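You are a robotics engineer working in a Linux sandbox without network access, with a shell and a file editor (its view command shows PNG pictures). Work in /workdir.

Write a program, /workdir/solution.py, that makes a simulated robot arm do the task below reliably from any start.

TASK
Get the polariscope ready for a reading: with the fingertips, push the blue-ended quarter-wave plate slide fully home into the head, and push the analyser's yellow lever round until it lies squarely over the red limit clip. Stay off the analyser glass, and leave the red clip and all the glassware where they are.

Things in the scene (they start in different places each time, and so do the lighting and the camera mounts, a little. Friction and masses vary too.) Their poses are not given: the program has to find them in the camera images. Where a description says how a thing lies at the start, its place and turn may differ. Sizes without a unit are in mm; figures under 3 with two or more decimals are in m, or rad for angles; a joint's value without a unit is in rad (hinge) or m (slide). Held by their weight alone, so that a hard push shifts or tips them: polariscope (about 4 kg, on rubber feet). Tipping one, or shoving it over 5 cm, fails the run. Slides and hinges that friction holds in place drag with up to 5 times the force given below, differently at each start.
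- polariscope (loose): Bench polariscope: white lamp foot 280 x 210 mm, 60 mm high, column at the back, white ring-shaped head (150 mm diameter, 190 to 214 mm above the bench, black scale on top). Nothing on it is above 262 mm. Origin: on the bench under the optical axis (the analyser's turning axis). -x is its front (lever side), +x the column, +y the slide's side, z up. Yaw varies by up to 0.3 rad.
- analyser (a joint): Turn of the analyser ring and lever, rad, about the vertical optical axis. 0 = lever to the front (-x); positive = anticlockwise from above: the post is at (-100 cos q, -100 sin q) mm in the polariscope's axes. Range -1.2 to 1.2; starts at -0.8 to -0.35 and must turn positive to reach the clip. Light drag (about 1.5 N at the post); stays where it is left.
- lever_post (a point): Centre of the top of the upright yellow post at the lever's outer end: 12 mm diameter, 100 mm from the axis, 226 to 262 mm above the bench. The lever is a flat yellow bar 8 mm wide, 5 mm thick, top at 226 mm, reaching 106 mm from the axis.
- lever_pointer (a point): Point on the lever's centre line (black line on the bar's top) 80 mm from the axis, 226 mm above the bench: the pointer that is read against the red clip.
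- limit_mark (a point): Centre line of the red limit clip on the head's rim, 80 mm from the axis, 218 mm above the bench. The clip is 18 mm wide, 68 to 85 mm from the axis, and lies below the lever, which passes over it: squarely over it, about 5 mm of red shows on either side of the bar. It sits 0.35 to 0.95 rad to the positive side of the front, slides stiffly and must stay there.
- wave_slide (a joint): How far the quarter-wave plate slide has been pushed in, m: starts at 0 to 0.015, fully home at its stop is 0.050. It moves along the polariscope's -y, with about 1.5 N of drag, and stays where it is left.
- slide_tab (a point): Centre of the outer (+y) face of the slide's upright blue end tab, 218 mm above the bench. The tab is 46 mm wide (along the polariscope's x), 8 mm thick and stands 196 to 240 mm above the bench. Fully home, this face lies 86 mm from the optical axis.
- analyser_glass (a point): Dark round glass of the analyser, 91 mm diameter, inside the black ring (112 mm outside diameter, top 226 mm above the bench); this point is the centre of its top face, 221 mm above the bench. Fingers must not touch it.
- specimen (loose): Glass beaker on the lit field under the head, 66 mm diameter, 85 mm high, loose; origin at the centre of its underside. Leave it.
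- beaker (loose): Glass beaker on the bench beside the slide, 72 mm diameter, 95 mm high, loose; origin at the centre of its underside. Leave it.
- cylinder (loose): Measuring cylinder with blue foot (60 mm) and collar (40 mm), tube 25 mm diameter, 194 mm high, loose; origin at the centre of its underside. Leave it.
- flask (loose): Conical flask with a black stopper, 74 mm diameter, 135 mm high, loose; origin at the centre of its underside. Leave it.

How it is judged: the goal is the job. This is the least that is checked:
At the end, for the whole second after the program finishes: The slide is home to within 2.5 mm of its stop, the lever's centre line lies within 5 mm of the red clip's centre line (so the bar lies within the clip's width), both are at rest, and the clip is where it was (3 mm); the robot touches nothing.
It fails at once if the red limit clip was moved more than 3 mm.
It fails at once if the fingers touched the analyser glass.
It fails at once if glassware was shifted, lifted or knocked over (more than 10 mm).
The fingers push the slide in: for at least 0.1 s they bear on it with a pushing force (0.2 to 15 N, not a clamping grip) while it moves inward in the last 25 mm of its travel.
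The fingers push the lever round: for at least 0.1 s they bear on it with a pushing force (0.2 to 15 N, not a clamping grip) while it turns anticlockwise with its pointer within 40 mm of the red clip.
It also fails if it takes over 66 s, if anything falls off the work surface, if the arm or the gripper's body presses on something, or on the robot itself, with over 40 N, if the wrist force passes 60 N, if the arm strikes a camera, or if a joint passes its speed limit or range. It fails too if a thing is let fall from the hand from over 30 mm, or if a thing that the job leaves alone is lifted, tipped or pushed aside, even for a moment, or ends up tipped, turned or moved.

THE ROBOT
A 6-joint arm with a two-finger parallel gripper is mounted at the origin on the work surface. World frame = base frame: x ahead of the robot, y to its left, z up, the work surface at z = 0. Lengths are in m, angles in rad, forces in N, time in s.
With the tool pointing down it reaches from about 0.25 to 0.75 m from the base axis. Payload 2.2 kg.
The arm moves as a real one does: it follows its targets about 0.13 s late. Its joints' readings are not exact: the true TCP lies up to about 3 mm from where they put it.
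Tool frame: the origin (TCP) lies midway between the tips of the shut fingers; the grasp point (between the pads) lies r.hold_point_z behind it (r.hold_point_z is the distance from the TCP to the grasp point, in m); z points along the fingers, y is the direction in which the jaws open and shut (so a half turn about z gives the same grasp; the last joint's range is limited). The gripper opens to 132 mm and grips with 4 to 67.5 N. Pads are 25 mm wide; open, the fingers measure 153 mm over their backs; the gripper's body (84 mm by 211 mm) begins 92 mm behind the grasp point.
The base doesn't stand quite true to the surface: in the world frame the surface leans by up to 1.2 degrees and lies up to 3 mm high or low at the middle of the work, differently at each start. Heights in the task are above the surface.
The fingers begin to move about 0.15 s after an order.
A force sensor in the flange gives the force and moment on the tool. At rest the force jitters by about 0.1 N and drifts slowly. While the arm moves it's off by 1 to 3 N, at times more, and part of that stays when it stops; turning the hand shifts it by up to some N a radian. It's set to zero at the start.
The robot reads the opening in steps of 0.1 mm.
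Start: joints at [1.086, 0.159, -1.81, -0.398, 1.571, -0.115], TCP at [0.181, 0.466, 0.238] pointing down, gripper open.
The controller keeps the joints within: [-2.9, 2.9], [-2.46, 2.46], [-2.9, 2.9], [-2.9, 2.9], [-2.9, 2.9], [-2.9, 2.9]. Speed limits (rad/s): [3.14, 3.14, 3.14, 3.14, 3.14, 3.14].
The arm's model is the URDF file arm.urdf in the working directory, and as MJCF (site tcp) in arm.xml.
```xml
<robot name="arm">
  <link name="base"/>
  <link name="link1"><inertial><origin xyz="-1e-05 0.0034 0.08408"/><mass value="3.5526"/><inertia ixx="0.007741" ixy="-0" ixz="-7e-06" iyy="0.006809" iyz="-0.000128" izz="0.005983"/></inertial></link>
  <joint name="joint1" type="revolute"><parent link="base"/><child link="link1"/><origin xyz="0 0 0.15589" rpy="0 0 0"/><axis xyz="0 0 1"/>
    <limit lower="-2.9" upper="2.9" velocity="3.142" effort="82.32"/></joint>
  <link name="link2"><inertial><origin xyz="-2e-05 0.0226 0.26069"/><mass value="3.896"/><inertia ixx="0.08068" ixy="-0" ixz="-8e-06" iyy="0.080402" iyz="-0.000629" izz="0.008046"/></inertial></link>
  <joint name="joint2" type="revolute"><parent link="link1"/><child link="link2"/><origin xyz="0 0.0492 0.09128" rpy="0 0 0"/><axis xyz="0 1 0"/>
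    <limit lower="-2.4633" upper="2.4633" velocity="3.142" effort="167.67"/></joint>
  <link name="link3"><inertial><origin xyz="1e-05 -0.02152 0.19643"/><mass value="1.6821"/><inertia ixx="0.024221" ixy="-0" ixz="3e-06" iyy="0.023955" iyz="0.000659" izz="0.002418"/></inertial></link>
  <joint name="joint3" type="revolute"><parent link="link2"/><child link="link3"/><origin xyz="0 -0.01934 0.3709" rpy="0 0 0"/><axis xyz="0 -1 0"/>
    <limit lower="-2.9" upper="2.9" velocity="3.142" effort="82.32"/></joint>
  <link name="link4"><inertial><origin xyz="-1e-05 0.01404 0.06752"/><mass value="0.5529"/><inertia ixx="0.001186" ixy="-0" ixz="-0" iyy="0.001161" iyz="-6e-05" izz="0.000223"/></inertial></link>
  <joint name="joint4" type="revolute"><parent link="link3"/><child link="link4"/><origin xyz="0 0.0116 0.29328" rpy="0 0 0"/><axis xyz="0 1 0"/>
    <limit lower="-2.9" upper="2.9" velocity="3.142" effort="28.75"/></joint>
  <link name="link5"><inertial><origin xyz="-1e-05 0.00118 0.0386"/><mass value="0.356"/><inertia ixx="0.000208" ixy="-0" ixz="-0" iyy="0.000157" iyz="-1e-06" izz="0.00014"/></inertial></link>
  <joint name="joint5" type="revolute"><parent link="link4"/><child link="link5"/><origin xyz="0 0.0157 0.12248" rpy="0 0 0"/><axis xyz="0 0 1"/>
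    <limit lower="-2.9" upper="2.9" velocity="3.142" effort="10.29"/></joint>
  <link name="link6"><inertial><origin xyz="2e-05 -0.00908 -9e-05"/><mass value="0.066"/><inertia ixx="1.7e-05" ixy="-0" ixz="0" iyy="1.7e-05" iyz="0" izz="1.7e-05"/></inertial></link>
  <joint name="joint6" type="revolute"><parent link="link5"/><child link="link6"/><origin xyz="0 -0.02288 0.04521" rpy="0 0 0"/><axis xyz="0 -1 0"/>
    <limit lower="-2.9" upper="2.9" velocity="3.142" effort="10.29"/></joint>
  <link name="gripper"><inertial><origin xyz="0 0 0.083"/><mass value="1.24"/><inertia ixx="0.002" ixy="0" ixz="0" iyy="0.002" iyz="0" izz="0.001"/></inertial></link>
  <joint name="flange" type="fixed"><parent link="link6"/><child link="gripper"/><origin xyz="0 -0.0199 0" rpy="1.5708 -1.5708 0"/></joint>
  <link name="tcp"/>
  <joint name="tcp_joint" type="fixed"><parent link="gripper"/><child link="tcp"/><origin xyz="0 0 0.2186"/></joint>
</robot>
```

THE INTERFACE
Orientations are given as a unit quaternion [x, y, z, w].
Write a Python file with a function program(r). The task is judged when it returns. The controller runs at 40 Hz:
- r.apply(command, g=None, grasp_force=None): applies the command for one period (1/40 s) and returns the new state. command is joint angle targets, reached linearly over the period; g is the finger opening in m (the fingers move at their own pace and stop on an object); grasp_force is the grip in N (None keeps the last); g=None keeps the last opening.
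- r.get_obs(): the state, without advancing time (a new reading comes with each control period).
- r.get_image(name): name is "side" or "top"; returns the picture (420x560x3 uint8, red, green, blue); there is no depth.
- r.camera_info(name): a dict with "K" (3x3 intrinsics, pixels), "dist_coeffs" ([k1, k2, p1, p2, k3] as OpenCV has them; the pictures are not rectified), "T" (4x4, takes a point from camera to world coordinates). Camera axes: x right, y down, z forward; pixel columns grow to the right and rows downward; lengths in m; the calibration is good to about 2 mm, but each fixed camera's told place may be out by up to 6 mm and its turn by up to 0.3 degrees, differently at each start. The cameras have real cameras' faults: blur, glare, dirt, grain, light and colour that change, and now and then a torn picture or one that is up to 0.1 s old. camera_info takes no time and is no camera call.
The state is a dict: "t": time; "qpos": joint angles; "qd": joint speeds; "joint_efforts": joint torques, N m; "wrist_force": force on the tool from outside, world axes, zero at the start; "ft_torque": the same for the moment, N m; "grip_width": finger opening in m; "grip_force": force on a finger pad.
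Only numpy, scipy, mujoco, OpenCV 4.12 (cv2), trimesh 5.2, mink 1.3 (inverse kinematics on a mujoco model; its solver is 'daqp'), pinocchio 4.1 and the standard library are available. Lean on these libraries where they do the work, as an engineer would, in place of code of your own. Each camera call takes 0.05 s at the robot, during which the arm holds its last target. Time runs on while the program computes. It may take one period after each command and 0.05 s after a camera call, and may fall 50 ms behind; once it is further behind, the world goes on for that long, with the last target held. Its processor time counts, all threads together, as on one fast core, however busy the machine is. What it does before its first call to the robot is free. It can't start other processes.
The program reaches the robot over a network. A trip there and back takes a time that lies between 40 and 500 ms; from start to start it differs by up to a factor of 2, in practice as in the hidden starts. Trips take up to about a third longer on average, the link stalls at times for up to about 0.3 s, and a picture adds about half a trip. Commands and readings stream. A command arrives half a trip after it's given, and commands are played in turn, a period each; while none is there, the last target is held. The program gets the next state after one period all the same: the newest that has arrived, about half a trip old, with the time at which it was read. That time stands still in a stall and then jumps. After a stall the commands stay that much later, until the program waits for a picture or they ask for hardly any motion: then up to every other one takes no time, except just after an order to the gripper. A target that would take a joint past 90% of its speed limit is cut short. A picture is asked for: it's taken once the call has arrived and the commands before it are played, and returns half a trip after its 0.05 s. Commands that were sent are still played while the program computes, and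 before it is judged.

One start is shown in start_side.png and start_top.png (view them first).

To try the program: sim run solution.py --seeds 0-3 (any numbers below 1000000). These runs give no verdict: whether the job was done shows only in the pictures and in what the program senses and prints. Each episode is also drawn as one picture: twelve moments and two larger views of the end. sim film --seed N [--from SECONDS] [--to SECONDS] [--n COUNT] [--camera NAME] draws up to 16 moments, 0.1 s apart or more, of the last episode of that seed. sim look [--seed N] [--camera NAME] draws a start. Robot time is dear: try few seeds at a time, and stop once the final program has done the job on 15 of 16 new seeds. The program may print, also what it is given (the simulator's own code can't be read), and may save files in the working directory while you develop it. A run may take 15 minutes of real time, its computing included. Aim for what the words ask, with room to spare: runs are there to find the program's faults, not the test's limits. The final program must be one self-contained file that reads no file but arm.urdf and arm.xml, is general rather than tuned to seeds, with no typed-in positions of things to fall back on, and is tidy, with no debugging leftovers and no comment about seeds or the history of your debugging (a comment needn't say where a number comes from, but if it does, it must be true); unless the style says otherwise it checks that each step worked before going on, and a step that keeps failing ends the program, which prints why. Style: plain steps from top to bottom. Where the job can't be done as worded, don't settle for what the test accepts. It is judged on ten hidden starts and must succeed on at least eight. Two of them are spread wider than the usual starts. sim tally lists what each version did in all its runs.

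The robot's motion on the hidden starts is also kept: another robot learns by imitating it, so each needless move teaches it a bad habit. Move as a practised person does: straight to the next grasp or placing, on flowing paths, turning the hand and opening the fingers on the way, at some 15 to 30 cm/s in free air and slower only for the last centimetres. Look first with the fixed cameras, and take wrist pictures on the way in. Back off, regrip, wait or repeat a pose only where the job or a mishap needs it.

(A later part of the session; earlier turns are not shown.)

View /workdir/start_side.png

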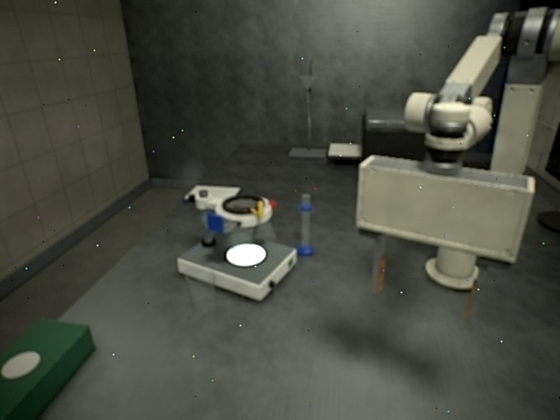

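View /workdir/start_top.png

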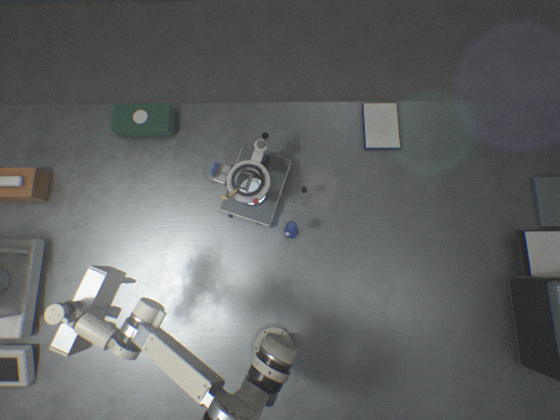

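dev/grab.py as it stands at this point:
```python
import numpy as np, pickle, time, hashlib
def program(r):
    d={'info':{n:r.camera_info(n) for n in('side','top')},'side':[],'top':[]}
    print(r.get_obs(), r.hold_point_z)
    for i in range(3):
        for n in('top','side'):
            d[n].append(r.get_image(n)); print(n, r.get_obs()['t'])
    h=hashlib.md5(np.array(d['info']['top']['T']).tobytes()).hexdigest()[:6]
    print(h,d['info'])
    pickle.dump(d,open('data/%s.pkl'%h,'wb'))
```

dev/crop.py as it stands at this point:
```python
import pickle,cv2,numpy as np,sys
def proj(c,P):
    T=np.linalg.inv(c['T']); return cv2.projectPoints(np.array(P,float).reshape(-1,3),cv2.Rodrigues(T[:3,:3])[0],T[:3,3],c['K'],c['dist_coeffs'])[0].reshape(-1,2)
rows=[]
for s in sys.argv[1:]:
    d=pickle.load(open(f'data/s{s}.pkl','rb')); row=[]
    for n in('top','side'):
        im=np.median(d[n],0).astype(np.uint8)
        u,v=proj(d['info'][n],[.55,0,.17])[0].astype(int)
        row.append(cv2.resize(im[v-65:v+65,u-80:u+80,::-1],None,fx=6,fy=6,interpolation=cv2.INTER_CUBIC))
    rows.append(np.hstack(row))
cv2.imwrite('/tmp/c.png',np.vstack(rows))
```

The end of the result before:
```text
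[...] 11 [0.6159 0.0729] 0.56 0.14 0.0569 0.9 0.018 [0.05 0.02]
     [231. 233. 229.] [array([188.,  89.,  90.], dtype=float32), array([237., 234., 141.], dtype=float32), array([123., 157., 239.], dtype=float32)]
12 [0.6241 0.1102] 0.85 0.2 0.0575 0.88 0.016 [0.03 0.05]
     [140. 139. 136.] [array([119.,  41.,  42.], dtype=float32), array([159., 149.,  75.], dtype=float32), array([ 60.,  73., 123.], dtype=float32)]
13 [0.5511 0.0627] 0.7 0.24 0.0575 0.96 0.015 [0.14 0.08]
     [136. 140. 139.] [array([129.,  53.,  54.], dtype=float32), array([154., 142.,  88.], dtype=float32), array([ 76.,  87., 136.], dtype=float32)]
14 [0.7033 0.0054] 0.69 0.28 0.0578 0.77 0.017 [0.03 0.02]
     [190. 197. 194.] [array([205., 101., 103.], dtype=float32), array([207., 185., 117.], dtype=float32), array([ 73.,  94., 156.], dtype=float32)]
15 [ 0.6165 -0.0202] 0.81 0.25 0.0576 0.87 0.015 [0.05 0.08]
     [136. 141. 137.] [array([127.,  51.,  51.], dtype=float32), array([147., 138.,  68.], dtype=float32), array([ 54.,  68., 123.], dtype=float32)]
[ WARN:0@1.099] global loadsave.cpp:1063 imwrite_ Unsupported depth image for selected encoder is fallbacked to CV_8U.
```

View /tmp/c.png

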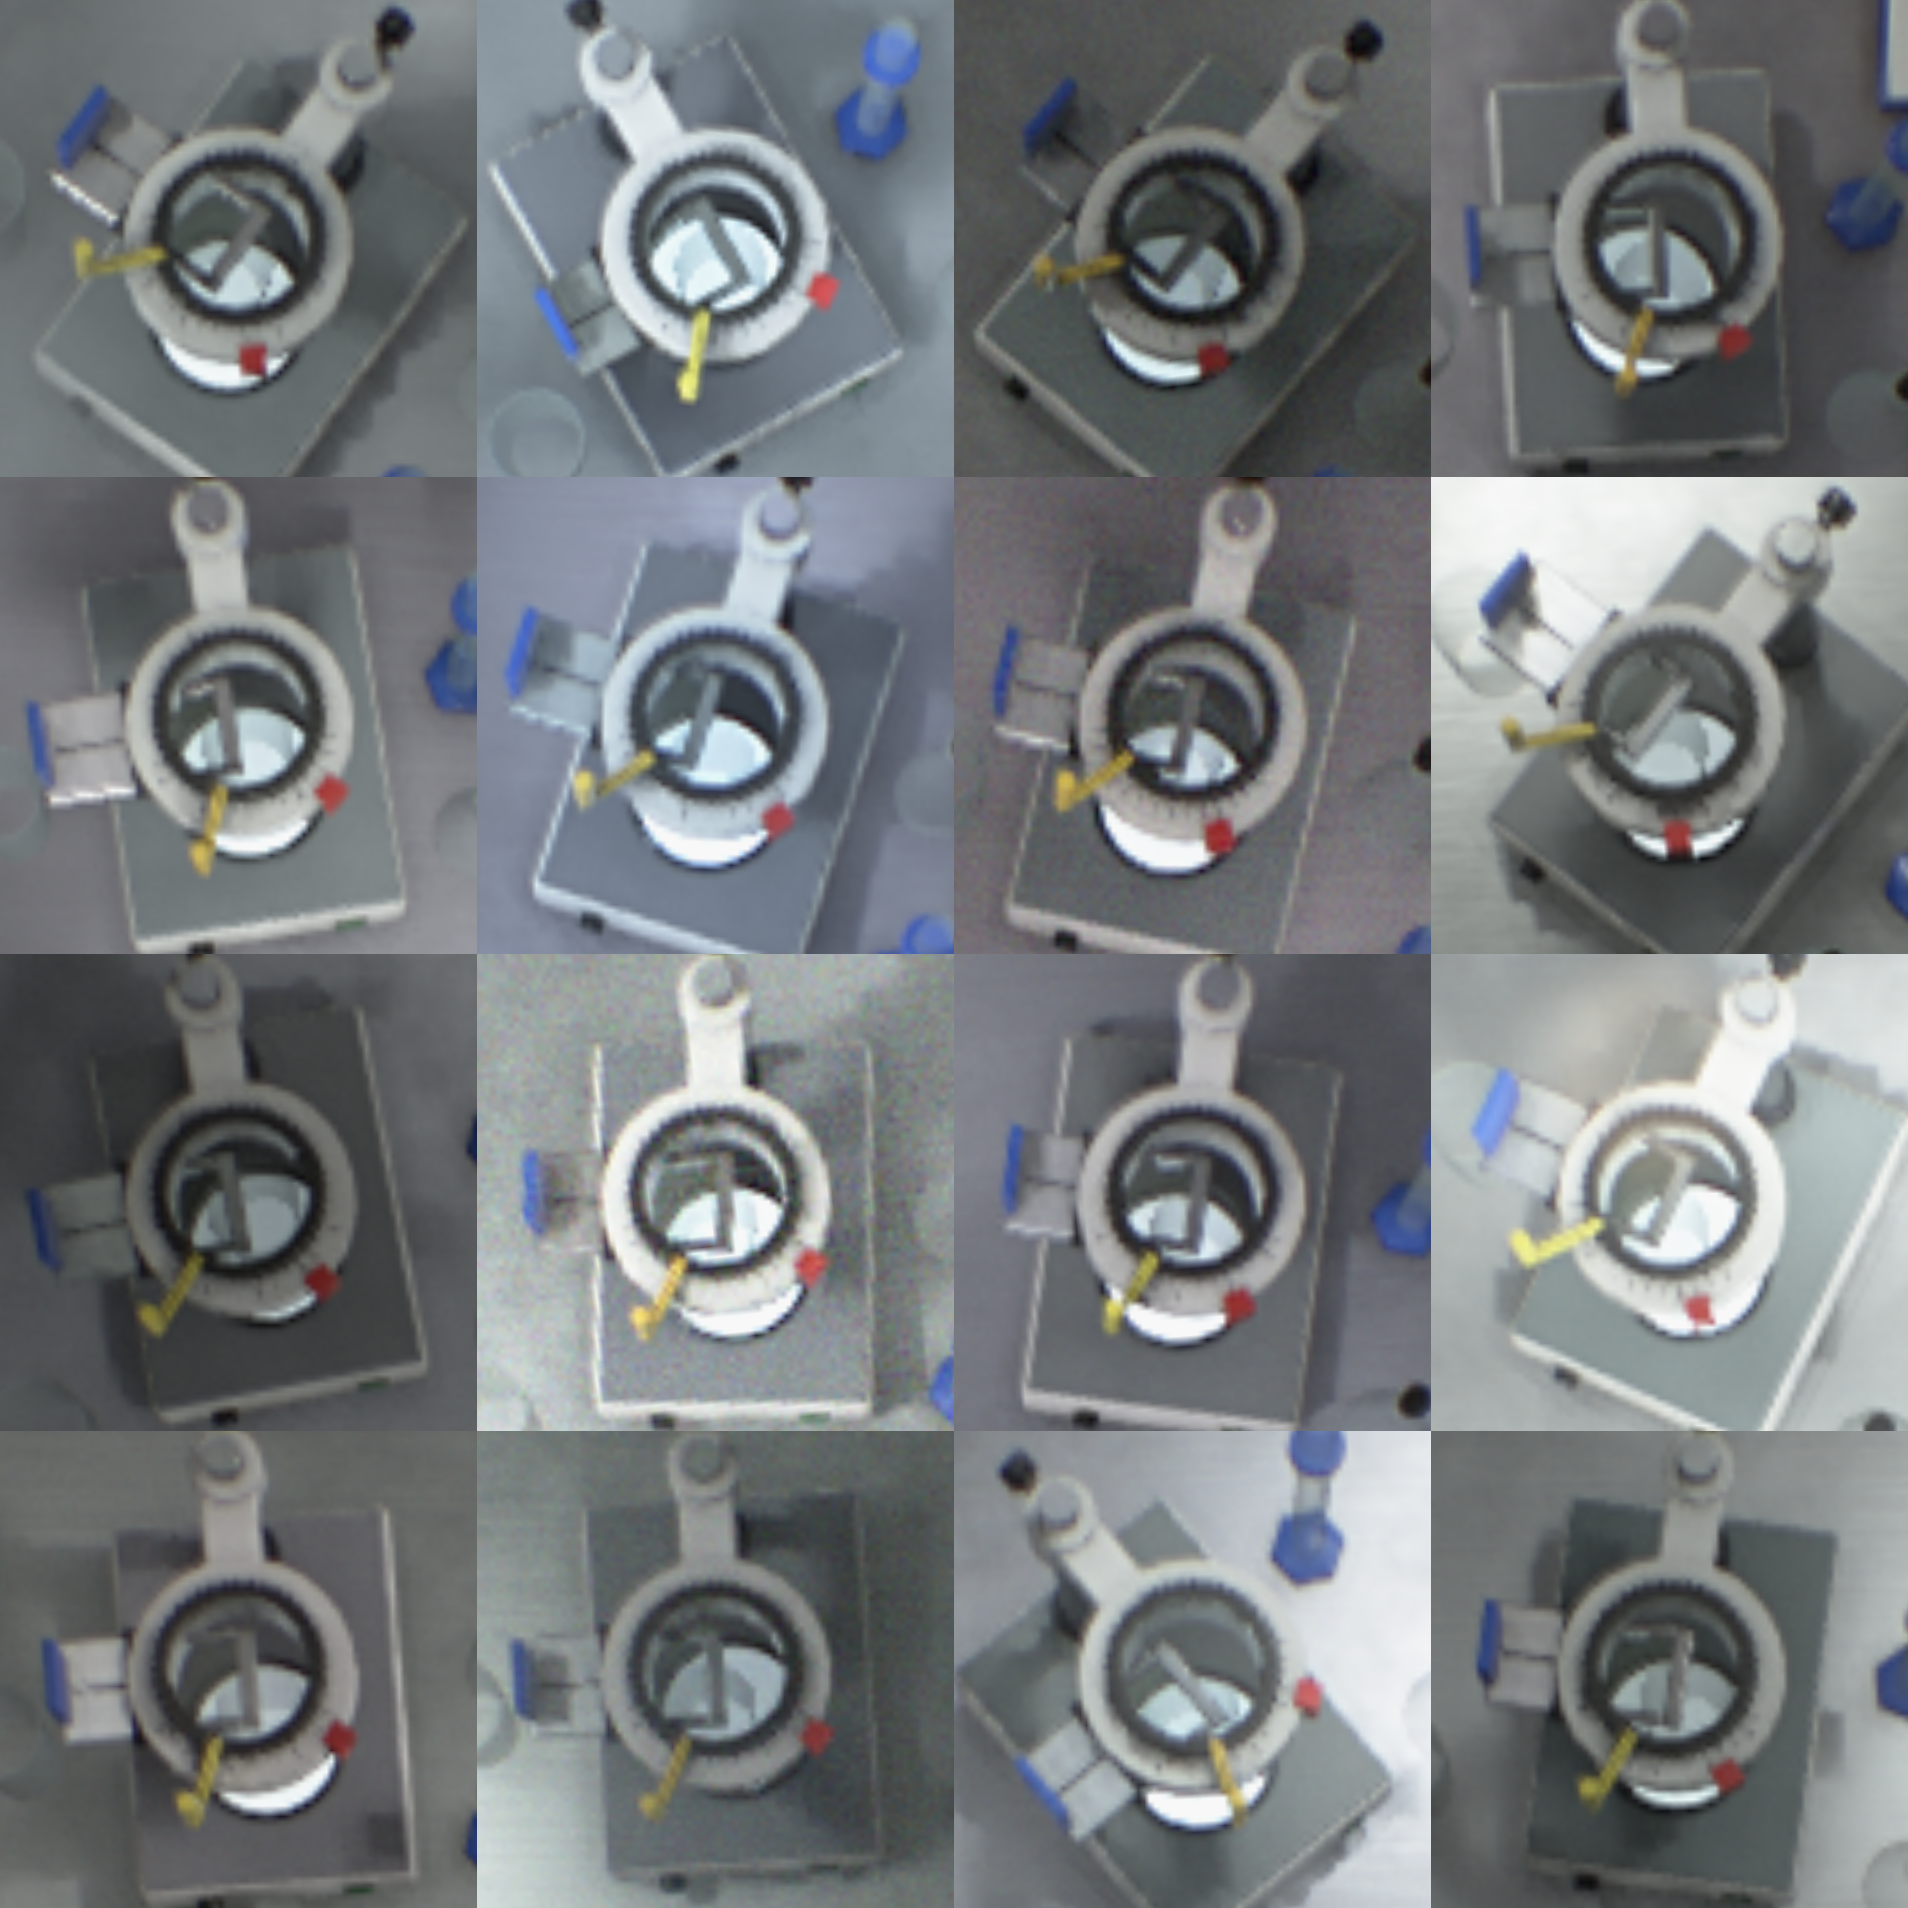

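```bash
cd /workdir; cat > solution.py <<'E'
"""Polariscope: push the wave-plate slide home, then the lever round to the red clip."""
import cv2
import mink
import mujoco
import numpy as np
from scipy.interpolate import BPoly
from scipy.ndimage import gaussian_filter, gaussian_filter1d
from scipy.optimize import least_squares

DT = 1 / 40
RING_Z, RING_R = 0.220, 0.056
BAR_Z, CLIP_Z, TAB_Z = 0.224, 0.214, 0.220
POINTER_R, POST_R, POST_HALF = 0.080, 0.100, 0.006
TAB_HOME, TAB_HALF = 0.086, 0.004
FINGER_HALF = 0.0125
HAND_LENGTH = 0.2385
WRIST_REACH = 0.76
LEAN = np.radians(28)
TAB_PUSH_Z, POST_PUSH_Z = 0.226, 0.246

class StepFailed(Exception):
    pass

def outward(angle):
    return -np.stack([np.cos(angle), np.sin(angle)], -1)

def forward(angle):
    return outward(angle + np.pi / 2)

def photo(r, count):
    return np.median([r.get_image("top") for _ in range(count)], 0).astype(np.float32)

def sample(image, cam, xy, z):
    points = np.dstack([xy, np.broadcast_to(z, xy.shape[:2])])
    to_cam = np.linalg.inv(cam["T"])
    pixels, _ = cv2.projectPoints(points.reshape(-1, 3), cv2.Rodrigues(to_cam[:3, :3])[0],
                                  to_cam[:3, 3], cam["K"], cam["dist_coeffs"])
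    return cv2.remap(image, pixels.reshape(xy.shape).astype(np.float32), None, cv2.INTER_LINEAR)

def sector(centre, angles, radii):
    return centre + outward(angles)[:, None] * radii[:, None]

def find_head(image, cam):
    step = 0.004
    grid = np.dstack(np.mgrid[0.25:0.95:step, -0.45:0.45:step])
    brightness = np.log(sample(image, cam, grid, RING_Z).mean(2) + 10)
    radius = np.hypot(*np.mgrid[-19:20, -19:20]) * step
    black = (radius > 0.047) & (radius < RING_R)
    white = (radius > 0.062) & (radius < 0.073)
    score = cv2.filter2D(brightness, -1, white / white.sum() - black / black.sum())
    centre = grid.reshape(-1, 2)[score.argmax()]
    angles, radii = np.radians(np.arange(0, 360, 4)), np.arange(0.048, 0.068, 0.00025)
    for _ in range(2):
        spokes = sample(image, cam, sector(centre, angles, radii), RING_Z).mean(2)
        edge = radii[gaussian_filter1d(spokes, 6, order=1).argmax(1)]
        fit = least_squares(lambda p: outward(angles) @ p[:2] + p[2] - edge, [0, 0, RING_R],
                            loss="cauchy", f_scale=0.0007)
        centre = centre + fit.x[:2]
    if np.mean(abs(fit.fun) < 0.0015) < 0.5 or abs(fit.x[2] - RING_R) > 0.004:
        raise StepFailed("the analyser ring cannot be seen")
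    return centre

COLOURS = {
    "red clip": lambda r, g, b: r - g - abs(g - b),
    "yellow lever": lambda r, g, b: np.minimum(r, g) - b,
    "blue tab": lambda r, g, b: b - np.maximum(r, g),
    "orange pads": lambda r, g, b: r - b,
}

def find_part(image, cam, centre, name, grid, z):
    rim = sector(centre, np.radians(np.arange(0, 360, 3)), np.array([0.065, 0.068, 0.071]))
    rim = sample(image, cam, rim, CLIP_Z).reshape(-1, 3) + 1
    white = np.median(rim / rim.mean(1, keepdims=True), 0) * np.median(rim)
    colour = COLOURS[name](*cv2.split(sample(image, cam, grid, z) / white))
    colour = np.maximum(colour - max(np.median(colour), 0), 0)
    smooth = gaussian_filter(colour, 2)
    peak = smooth.max()
    print('   peak', name, round(peak, 2))
    if peak < 0.06:
        raise StepFailed(f"the {name} cannot be seen")
    _, labels = cv2.connectedComponents((smooth > 0.3 * peak).astype(np.uint8))
    weight = np.clip(colour / peak - 0.25, 0, 0.6) * (labels == labels.flat[smooth.argmax()])
    return np.average(grid.reshape(-1, 2), 0, weight.ravel())

def find_on_head(image, cam, centre, name, angles, radii, z):
    grid = sector(centre, np.arange(*angles, 0.01), np.arange(*radii, 0.001))
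    x, y = centre - find_part(image, cam, centre, name, grid, z)
    return np.arctan2(y, x), np.hypot(x, y)

def survey(image, cam):
    centre = find_head(image, cam)
    lever, _ = find_on_head(image, cam, centre, "yellow lever", (-2.4, 1.4), (0.060, 0.080), BAR_Z)
    clip, cr = find_on_head(image, cam, centre, "red clip", (lever + 0.3, lever + 2.3), (0.060, 0.093), CLIP_Z)
    tab, tab_r = find_on_head(image, cam, centre, "blue tab", (lever - 1.7, lever - 0.3), (0.095, 0.155), TAB_Z)
    yaw = (tab + 1.5 * np.pi) % (2 * np.pi) - np.pi
    print(centre, 'yaw', yaw, 'lever', lever - yaw, 'clip', clip - yaw, cr, 'tab', tab_r + TAB_HALF)
    return centre, yaw, tab_r + TAB_HALF, lever, clip

def curve(*controls):
    return BPoly(np.array(controls)[:, None], [0, 1])(np.linspace(0, 1, 100))

class Arm:
    def __init__(self, r, model, eye):
        self.r, self.eye = r, eye
        self.obs = r.get_obs()
        self.q = self.obs["qpos"]
        self.config = mink.Configuration(model)
        self.task = mink.FrameTask("tcp", "site", position_cost=1.0, orientation_cost=0.3)
        self.limits = [mink.ConfigurationLimit(model)]
        self.side = 1

    def tool(self, q):
        self.config.update(q)
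        return self.config.get_transform_frame_to_world("tcp", "site")

    def rotation(self, pose):
        ahead = forward(pose[3])
        sight = pose[:3] - self.eye
        lean = LEAN + np.arctan2(sight[:2] @ ahead, -sight[2])
        wrist = pose[:2] - HAND_LENGTH * np.sin(lean) * ahead
        wrist *= min(1, WRIST_REACH / np.linalg.norm(wrist))
        z = (pose[:2] - wrist) / HAND_LENGTH
        z = np.append(z, -np.sqrt(1 - z @ z))
        y = self.side * np.cross(np.append(ahead, 0), z)
        y /= np.linalg.norm(y)
        return mink.SO3.from_matrix(np.column_stack([np.cross(y, z), y, z]))

    def solve(self, edge, rotation, q):
        tcp = edge + rotation.apply(np.array([self.side * FINGER_HALF, 0, 0]))
        self.task.set_target(mink.SE3.from_rotation_and_translation(rotation, tcp))
        self.config.update(q)
        for _ in range(20):
            if np.linalg.norm(self.task.compute_error(self.config)) < 5e-5:
                return self.config.q
            step = mink.solve_ik(self.config, [self.task], 1.0, "daqp", damping=1e-5, limits=self.limits)
            self.config.integrate_inplace(step, 1.0)
        raise StepFailed(f"the arm cannot reach {edge.round(3)}")

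    def edge(self):
        return self.tool(self.obs["qpos"]).apply(np.array([-self.side * FINGER_HALF, 0, 0]))

    def send(self, pose, rotation=None):
        self.pose = pose
        self.q = self.solve(pose[:3], rotation or self.rotation(pose), self.q)
        self.obs = self.r.apply(self.q, g=0.0, grasp_force=30)

    def follow(self, *legs):
        for pose in timed(*legs):
            self.send(pose)

    def settle(self, n=6):
        for _ in range(n):
            self.obs = self.r.apply(self.q)

def timed(*legs, accel=0.5):
    poses = np.vstack([legs[0][0][:1]] + [path[1:] for path, _ in legs])
    limit = np.concatenate([[0]] + [np.full(len(path) - 1, speed) for path, speed in legs])
    limit[-1] = 0
    steps = np.linalg.norm(np.diff(poses, axis=0) * [1, 1, 1, 0.1], axis=1)
    s = np.append(0, np.cumsum(steps))
    speed = np.sqrt((limit ** 2 + 2 * accel * abs(s - s[:, None])).min(1))
    t = np.append(0, np.cumsum(2 * steps / (speed[1:] + speed[:-1])))
    ticks = np.arange(DT, t[-1] + DT, DT)
    return np.column_stack([np.interp(ticks, t, column) for column in poses.T])

def program(r):
    model = mujoco.MjModel.from_xml_path("arm.xml")
    cam = r.camera_info("top")
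    arm = Arm(r, model, cam["T"][:3, 3])
    centre, yaw, tab, lever, clip = survey(photo(r, 3), cam)
    axis = centre.copy()
    at_tab = lambda d, z=TAB_PUSH_Z: np.r_[axis - d * forward(yaw), z, yaw]
    at_post = lambda a, z=POST_PUSH_Z: np.r_[axis + POST_R * outward(a) - POST_HALF * forward(a), z, a]
    end = at_post(clip)
    arm.side = 1 if clip - np.arctan2(end[1], end[0]) < 0.9 else -1
    start = np.r_[arm.edge(), yaw]
    R0 = arm.tool(arm.q).rotation()
    R1 = arm.rotation(at_tab(tab))
    near = at_tab(tab + 0.015)
    path = timed((curve(start, (start + near) / 2 + [0, 0.04, 0.04, 0], at_tab(tab + 0.10), near), 0.28),
                 (curve(near, at_tab(TAB_HOME + 0.012)), 0.04),
                 (curve(at_tab(TAB_HOME + 0.012), at_tab(TAB_HOME - 0.015)), 0.008))
    n = np.argmax(np.linalg.norm(path - near, axis=1) < 0.015)
    turn = (R0.inverse() @ R1).log()
    push = []
    for i, pose in enumerate(path):
        u = min(1, (i + 1) / n)
        arm.send(pose, R0 @ mink.SO3.exp(turn * u * u * (3 - 2 * u)))
        push.append(-arm.obs["wrist_force"][:2] @ forward(yaw))
        if np.linalg.norm(arm.edge()[:2] - axis) < TAB_HOME + 0.013 and push[-1] - np.median(push[-20:]) > 4:
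            break
    print('stop', arm.obs['t'], (axis - arm.edge()[:2]) @ forward(yaw))
    axis += forward(yaw) * (TAB_HOME - (axis - arm.edge()[:2]) @ forward(yaw))
    for pose in timed((curve(arm.pose, at_tab(TAB_HOME + 0.004)), 0.05)):
        arm.send(pose, R1)
    arm.settle()
    image = photo(r, 1)
    print('tab', find_on_head(image, cam, centre, "blue tab", (yaw - 2.1, yaw - 1.0), (0.06, 0.15), TAB_Z))
    path = timed((curve(arm.pose, at_tab(TAB_HOME + 0.025, POST_PUSH_Z), at_post(lever - 0.45), at_post(lever - 0.12)), 0.15),
                 (np.array([at_post(a) for a in np.linspace(lever - 0.12, lever + 0.05, 20)]), 0.06),
                 (np.array([at_post(a) for a in np.linspace(lever + 0.05, clip - 0.1, 100)]), 0.12))
    for i, pose in enumerate(path):
        u = min(1, (i + 1) / 30)
        R = arm.rotation(pose)
        if i == 0: turn = (R.inverse() @ R1).log()
        arm.send(pose, R @ mink.SO3.exp(turn * (1 - u * u * (3 - 2 * u))))
    for _ in range(4):
        arm.settle()
        a, _ = find_on_head(photo(r, 1), cam, centre, "yellow lever", (lever - 0.2, clip + 0.4), (0.058, 0.080), BAR_Z)
        print('err', (a - clip) * 80, 'vs hand', (a - arm.pose[3]) * 80)
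        if (clip - a) * POINTER_R < 0.0015:
            break
        arm.follow((curve(arm.pose, at_post(arm.pose[3] + clip - a)), 0.04))
    arm.follow((curve(arm.pose, at_post(arm.pose[3] - 0.15), at_post(arm.pose[3] - 0.2, 0.30)), 0.15))
    arm.settle()
    a, _ = find_on_head(photo(r, 1), cam, centre, "yellow lever", (lever - 0.2, clip + 0.4), (0.058, 0.080), BAR_Z)
    print('final', (a - clip) * 80)
E
cat > dev/wrap.txt <<'E'

_program=program
class _Log:
    def __init__(s,r): s.r=r; s.steps=[]; s.ims=[]
    def __getattr__(s,n): return getattr(s.r,n)
    def apply(s,q,**k):
        o=s.r.apply(q,**k); s.steps.append((np.array(q),o)); return o
    def get_image(s,n):
        im=s.r.get_image(n); s.ims.append((n,im,s.r.get_obs())); return im
def program(r):
    import pickle,hashlib
    L=_Log(r)
    try: _program(L)
    finally:
        L.get_image('top'); L.get_image('side')
        info={n:r.camera_info(n) for n in('top','side')}
        h=hashlib.md5(info['top']['T'].tobytes()).hexdigest()[:6]
        pickle.dump(dict(info=info,steps=L.steps,ims=L.ims),open('data/%s.pkl'%h,'wb')); print('LOG',h)
E
cat > dev/run.sh <<'E'
cat solution.py $2 dev/wrap.txt > dev/logged.py
sim run dev/logged.py --seeds $1 | tee /tmp/o.txt | grep -v LOG
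python3 - <<'P'
import re,os
for l in open('/tmp/o.txt'):
    m=re.match(r'seed (\d+):',l)
    if m:s=m[1]
    m=re.match(r"\s+LOG (\w{6})",l)
    if m: os.rename('data/%s.pkl'%m[1],'data/r%s.pkl'%s)
P
E
python3 - <<'E' | grep -v peak
import solution as S,pickle,numpy as np
for s in range(16):
    d=pickle.load(open(f'data/s{s}.pkl','rb')); S.survey(np.median(d['top'],0).astype(np.float32),d['info']['top'])
E
python3 -c "import matplotlib"; bash dev/run.sh 0-1
```

```text
[ 0.64477462 -0.09068127] yaw -0.6239673631386191 lever -0.7311673169429693 clip 0.7409711259775393 0.07680005983848402 tab 0.13014143626240254
[ 0.52125781 -0.01279644] yaw 0.4806573640391427 lever -0.6493851000110348 clip 0.6582380699826849 0.07657817774923213 tab 0.12095745920632452
[ 0.61222983 -0.14595793] yaw -0.7232099038209885 lever -0.5452568462066316 clip 0.8959488617866868 0.07697923121768262 tab 0.12930225036641696
[ 0.6083457  -0.19120605] yaw 0.022987102550468208 lever -0.3366620114005051 clip 0.5573365174751509 0.07714509084077888 tab 0.13205354713081402
[0.61912539 0.00706364] yaw 0.1314665735406657 lever -0.360903015434505 clip 0.7578814942551688 0.07707321634155023 tab 0.1352827549066883
[ 0.65119905 -0.0796559 ] yaw -0.3172713854897595 lever -0.6603704523390975 clip 0.864474293033124 0.07696611018224633 tab 0.13771973677668567
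[ 0.67559354 -0.13597866] yaw -0.24467984464770343 lever -0.7199328295129167 clip 0.4734283954812937 0.07851079294177181 tab 0.12994527649572654
[0.59249421 0.00730088] yaw -0.6640429106938379 lever -0.7122685784537488 clip 0.7260992545455527 0.076266827903059 tab 0.14188514088396795
[0.54143404 0.102245  ] yaw 0.18745937109196653 lever -0.7201833089624765 clip 0.5747548380248213 0.07766578954799859 tab 0.13387620336332945
[0.6320704  0.04316698] yaw -0.011008437031082341 lever -0.43493988915768533 clip 0.9451225513635428 0.07647291745458765 tab 0.12362480142338587
[ 0.64176797 -0.11876479] yaw -0.14443089847906476 lever -0.3907306566328478 clip 0.540312445895798 0.07707381132854067 tab 0.12269507278803345
[0.61585921 0.07293238] yaw -0.4325130518661422 lever -0.6939472676979852 clip 0.6805328163547377 0.07674774302835456 tab 0.12796338946154115
[0.6241394  0.11015968] yaw 0.055923257320737996 lever -0.3376373399224942 clip 0.928174255182656 0.07837736122437104 tab 0.12353375424454012
[0.55117804 0.06265767] yaw 0.040338194736337485 lever -0.4274404898023543 clip 0.9569541386429562 0.07724380877540672 tab 0.13124487041287985
[0.70330131 0.00536863] yaw 0.6765776140733415 lever -0.3912432147498413 clip 0.7032354193076591 0.07610023662791542 tab 0.12915762281169713
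[ 0.61658145 -0.02019422] yaw -0.1678565841808588 lever -0.3519921199407444 clip 0.674065461829289 0.07669520945791354 tab 0.12334705763022343
seed 0: ran (16.65 s, 0.05 s of it while the program computed)
  peaks (forces smoothed over 0.04 s; joint_speed as a share of its limit): {'wrist_N': 19.26, 'joint_speed': 0.48}
  printed:
       peak yellow lever 0.4
       peak red clip 0.61
       peak blue tab 0.36
    [ 0.64479842 -0.09071387] yaw -0.6234252582106548 lever -0.7316468866381014 clip 0.7399214561097053 0.07686412635356443 tab 0.1301407008305548
    stop 8.3 0.07986333603958196
       peak blue tab 0.22
    tab (np.float64(-2.4705031630517347), np.float64(0.09334455785743069))
       peak yellow lever 0.64
    err -2.5853078103599723 vs hand 5.414692189640028
       peak yellow lever 0.53
    err -1.8403293309893087 vs hand 3.5743628586507192
       peak yellow lever 0.57
    err -0.9039657342217677 vs hand 2.67039712442895
       peak yellow lever 0.66
    final -0.9508341687110233
seed 1: ran (14.77 s, 0.06 s of it while the program computed)
  peaks (forces smoothed over 0.04 s; joint_speed as a share of its limit): {'wrist_N': 15.91, 'joint_speed': 0.46}
  printed:
       peak yellow lever 0.44
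       peak red clip 0.61
       peak blue tab 0.39
    [ 0.52130422 -0.0128081 ] yaw 0.48083128225807936 lever -0.6502897716862222 clip 0.6575993988204563 0.07657765550315668 tab 0.12099941928177649
    stop 6.35 0.07990514252987076
       peak blue tab 0.29
    tab (np.float64(-1.1022125229083342), np.float64(0.08178138765693702))
       peak yellow lever 0.44
    err -12.840181018734711 vs hand -4.840181018734704
       peak yellow lever 0.35
    err -2.8250293878054933 vs hand -7.665210406540197
       peak yellow lever 0.39
    err 0.007635775541547929 vs hand -7.657574630998649
       peak yellow lever 0.55
    final 0.33140262902211504
seed 0 drawn, picture: /workdir/pics/film_19_0.png
seed 1 drawn, picture: /workdir/pics/film_19_1.png
2 run
Traceback (most recent call last):
  File "<string>", line 1, in <module>
    import matplotlib
ModuleNotFoundError: No module named 'matplotlib'
```

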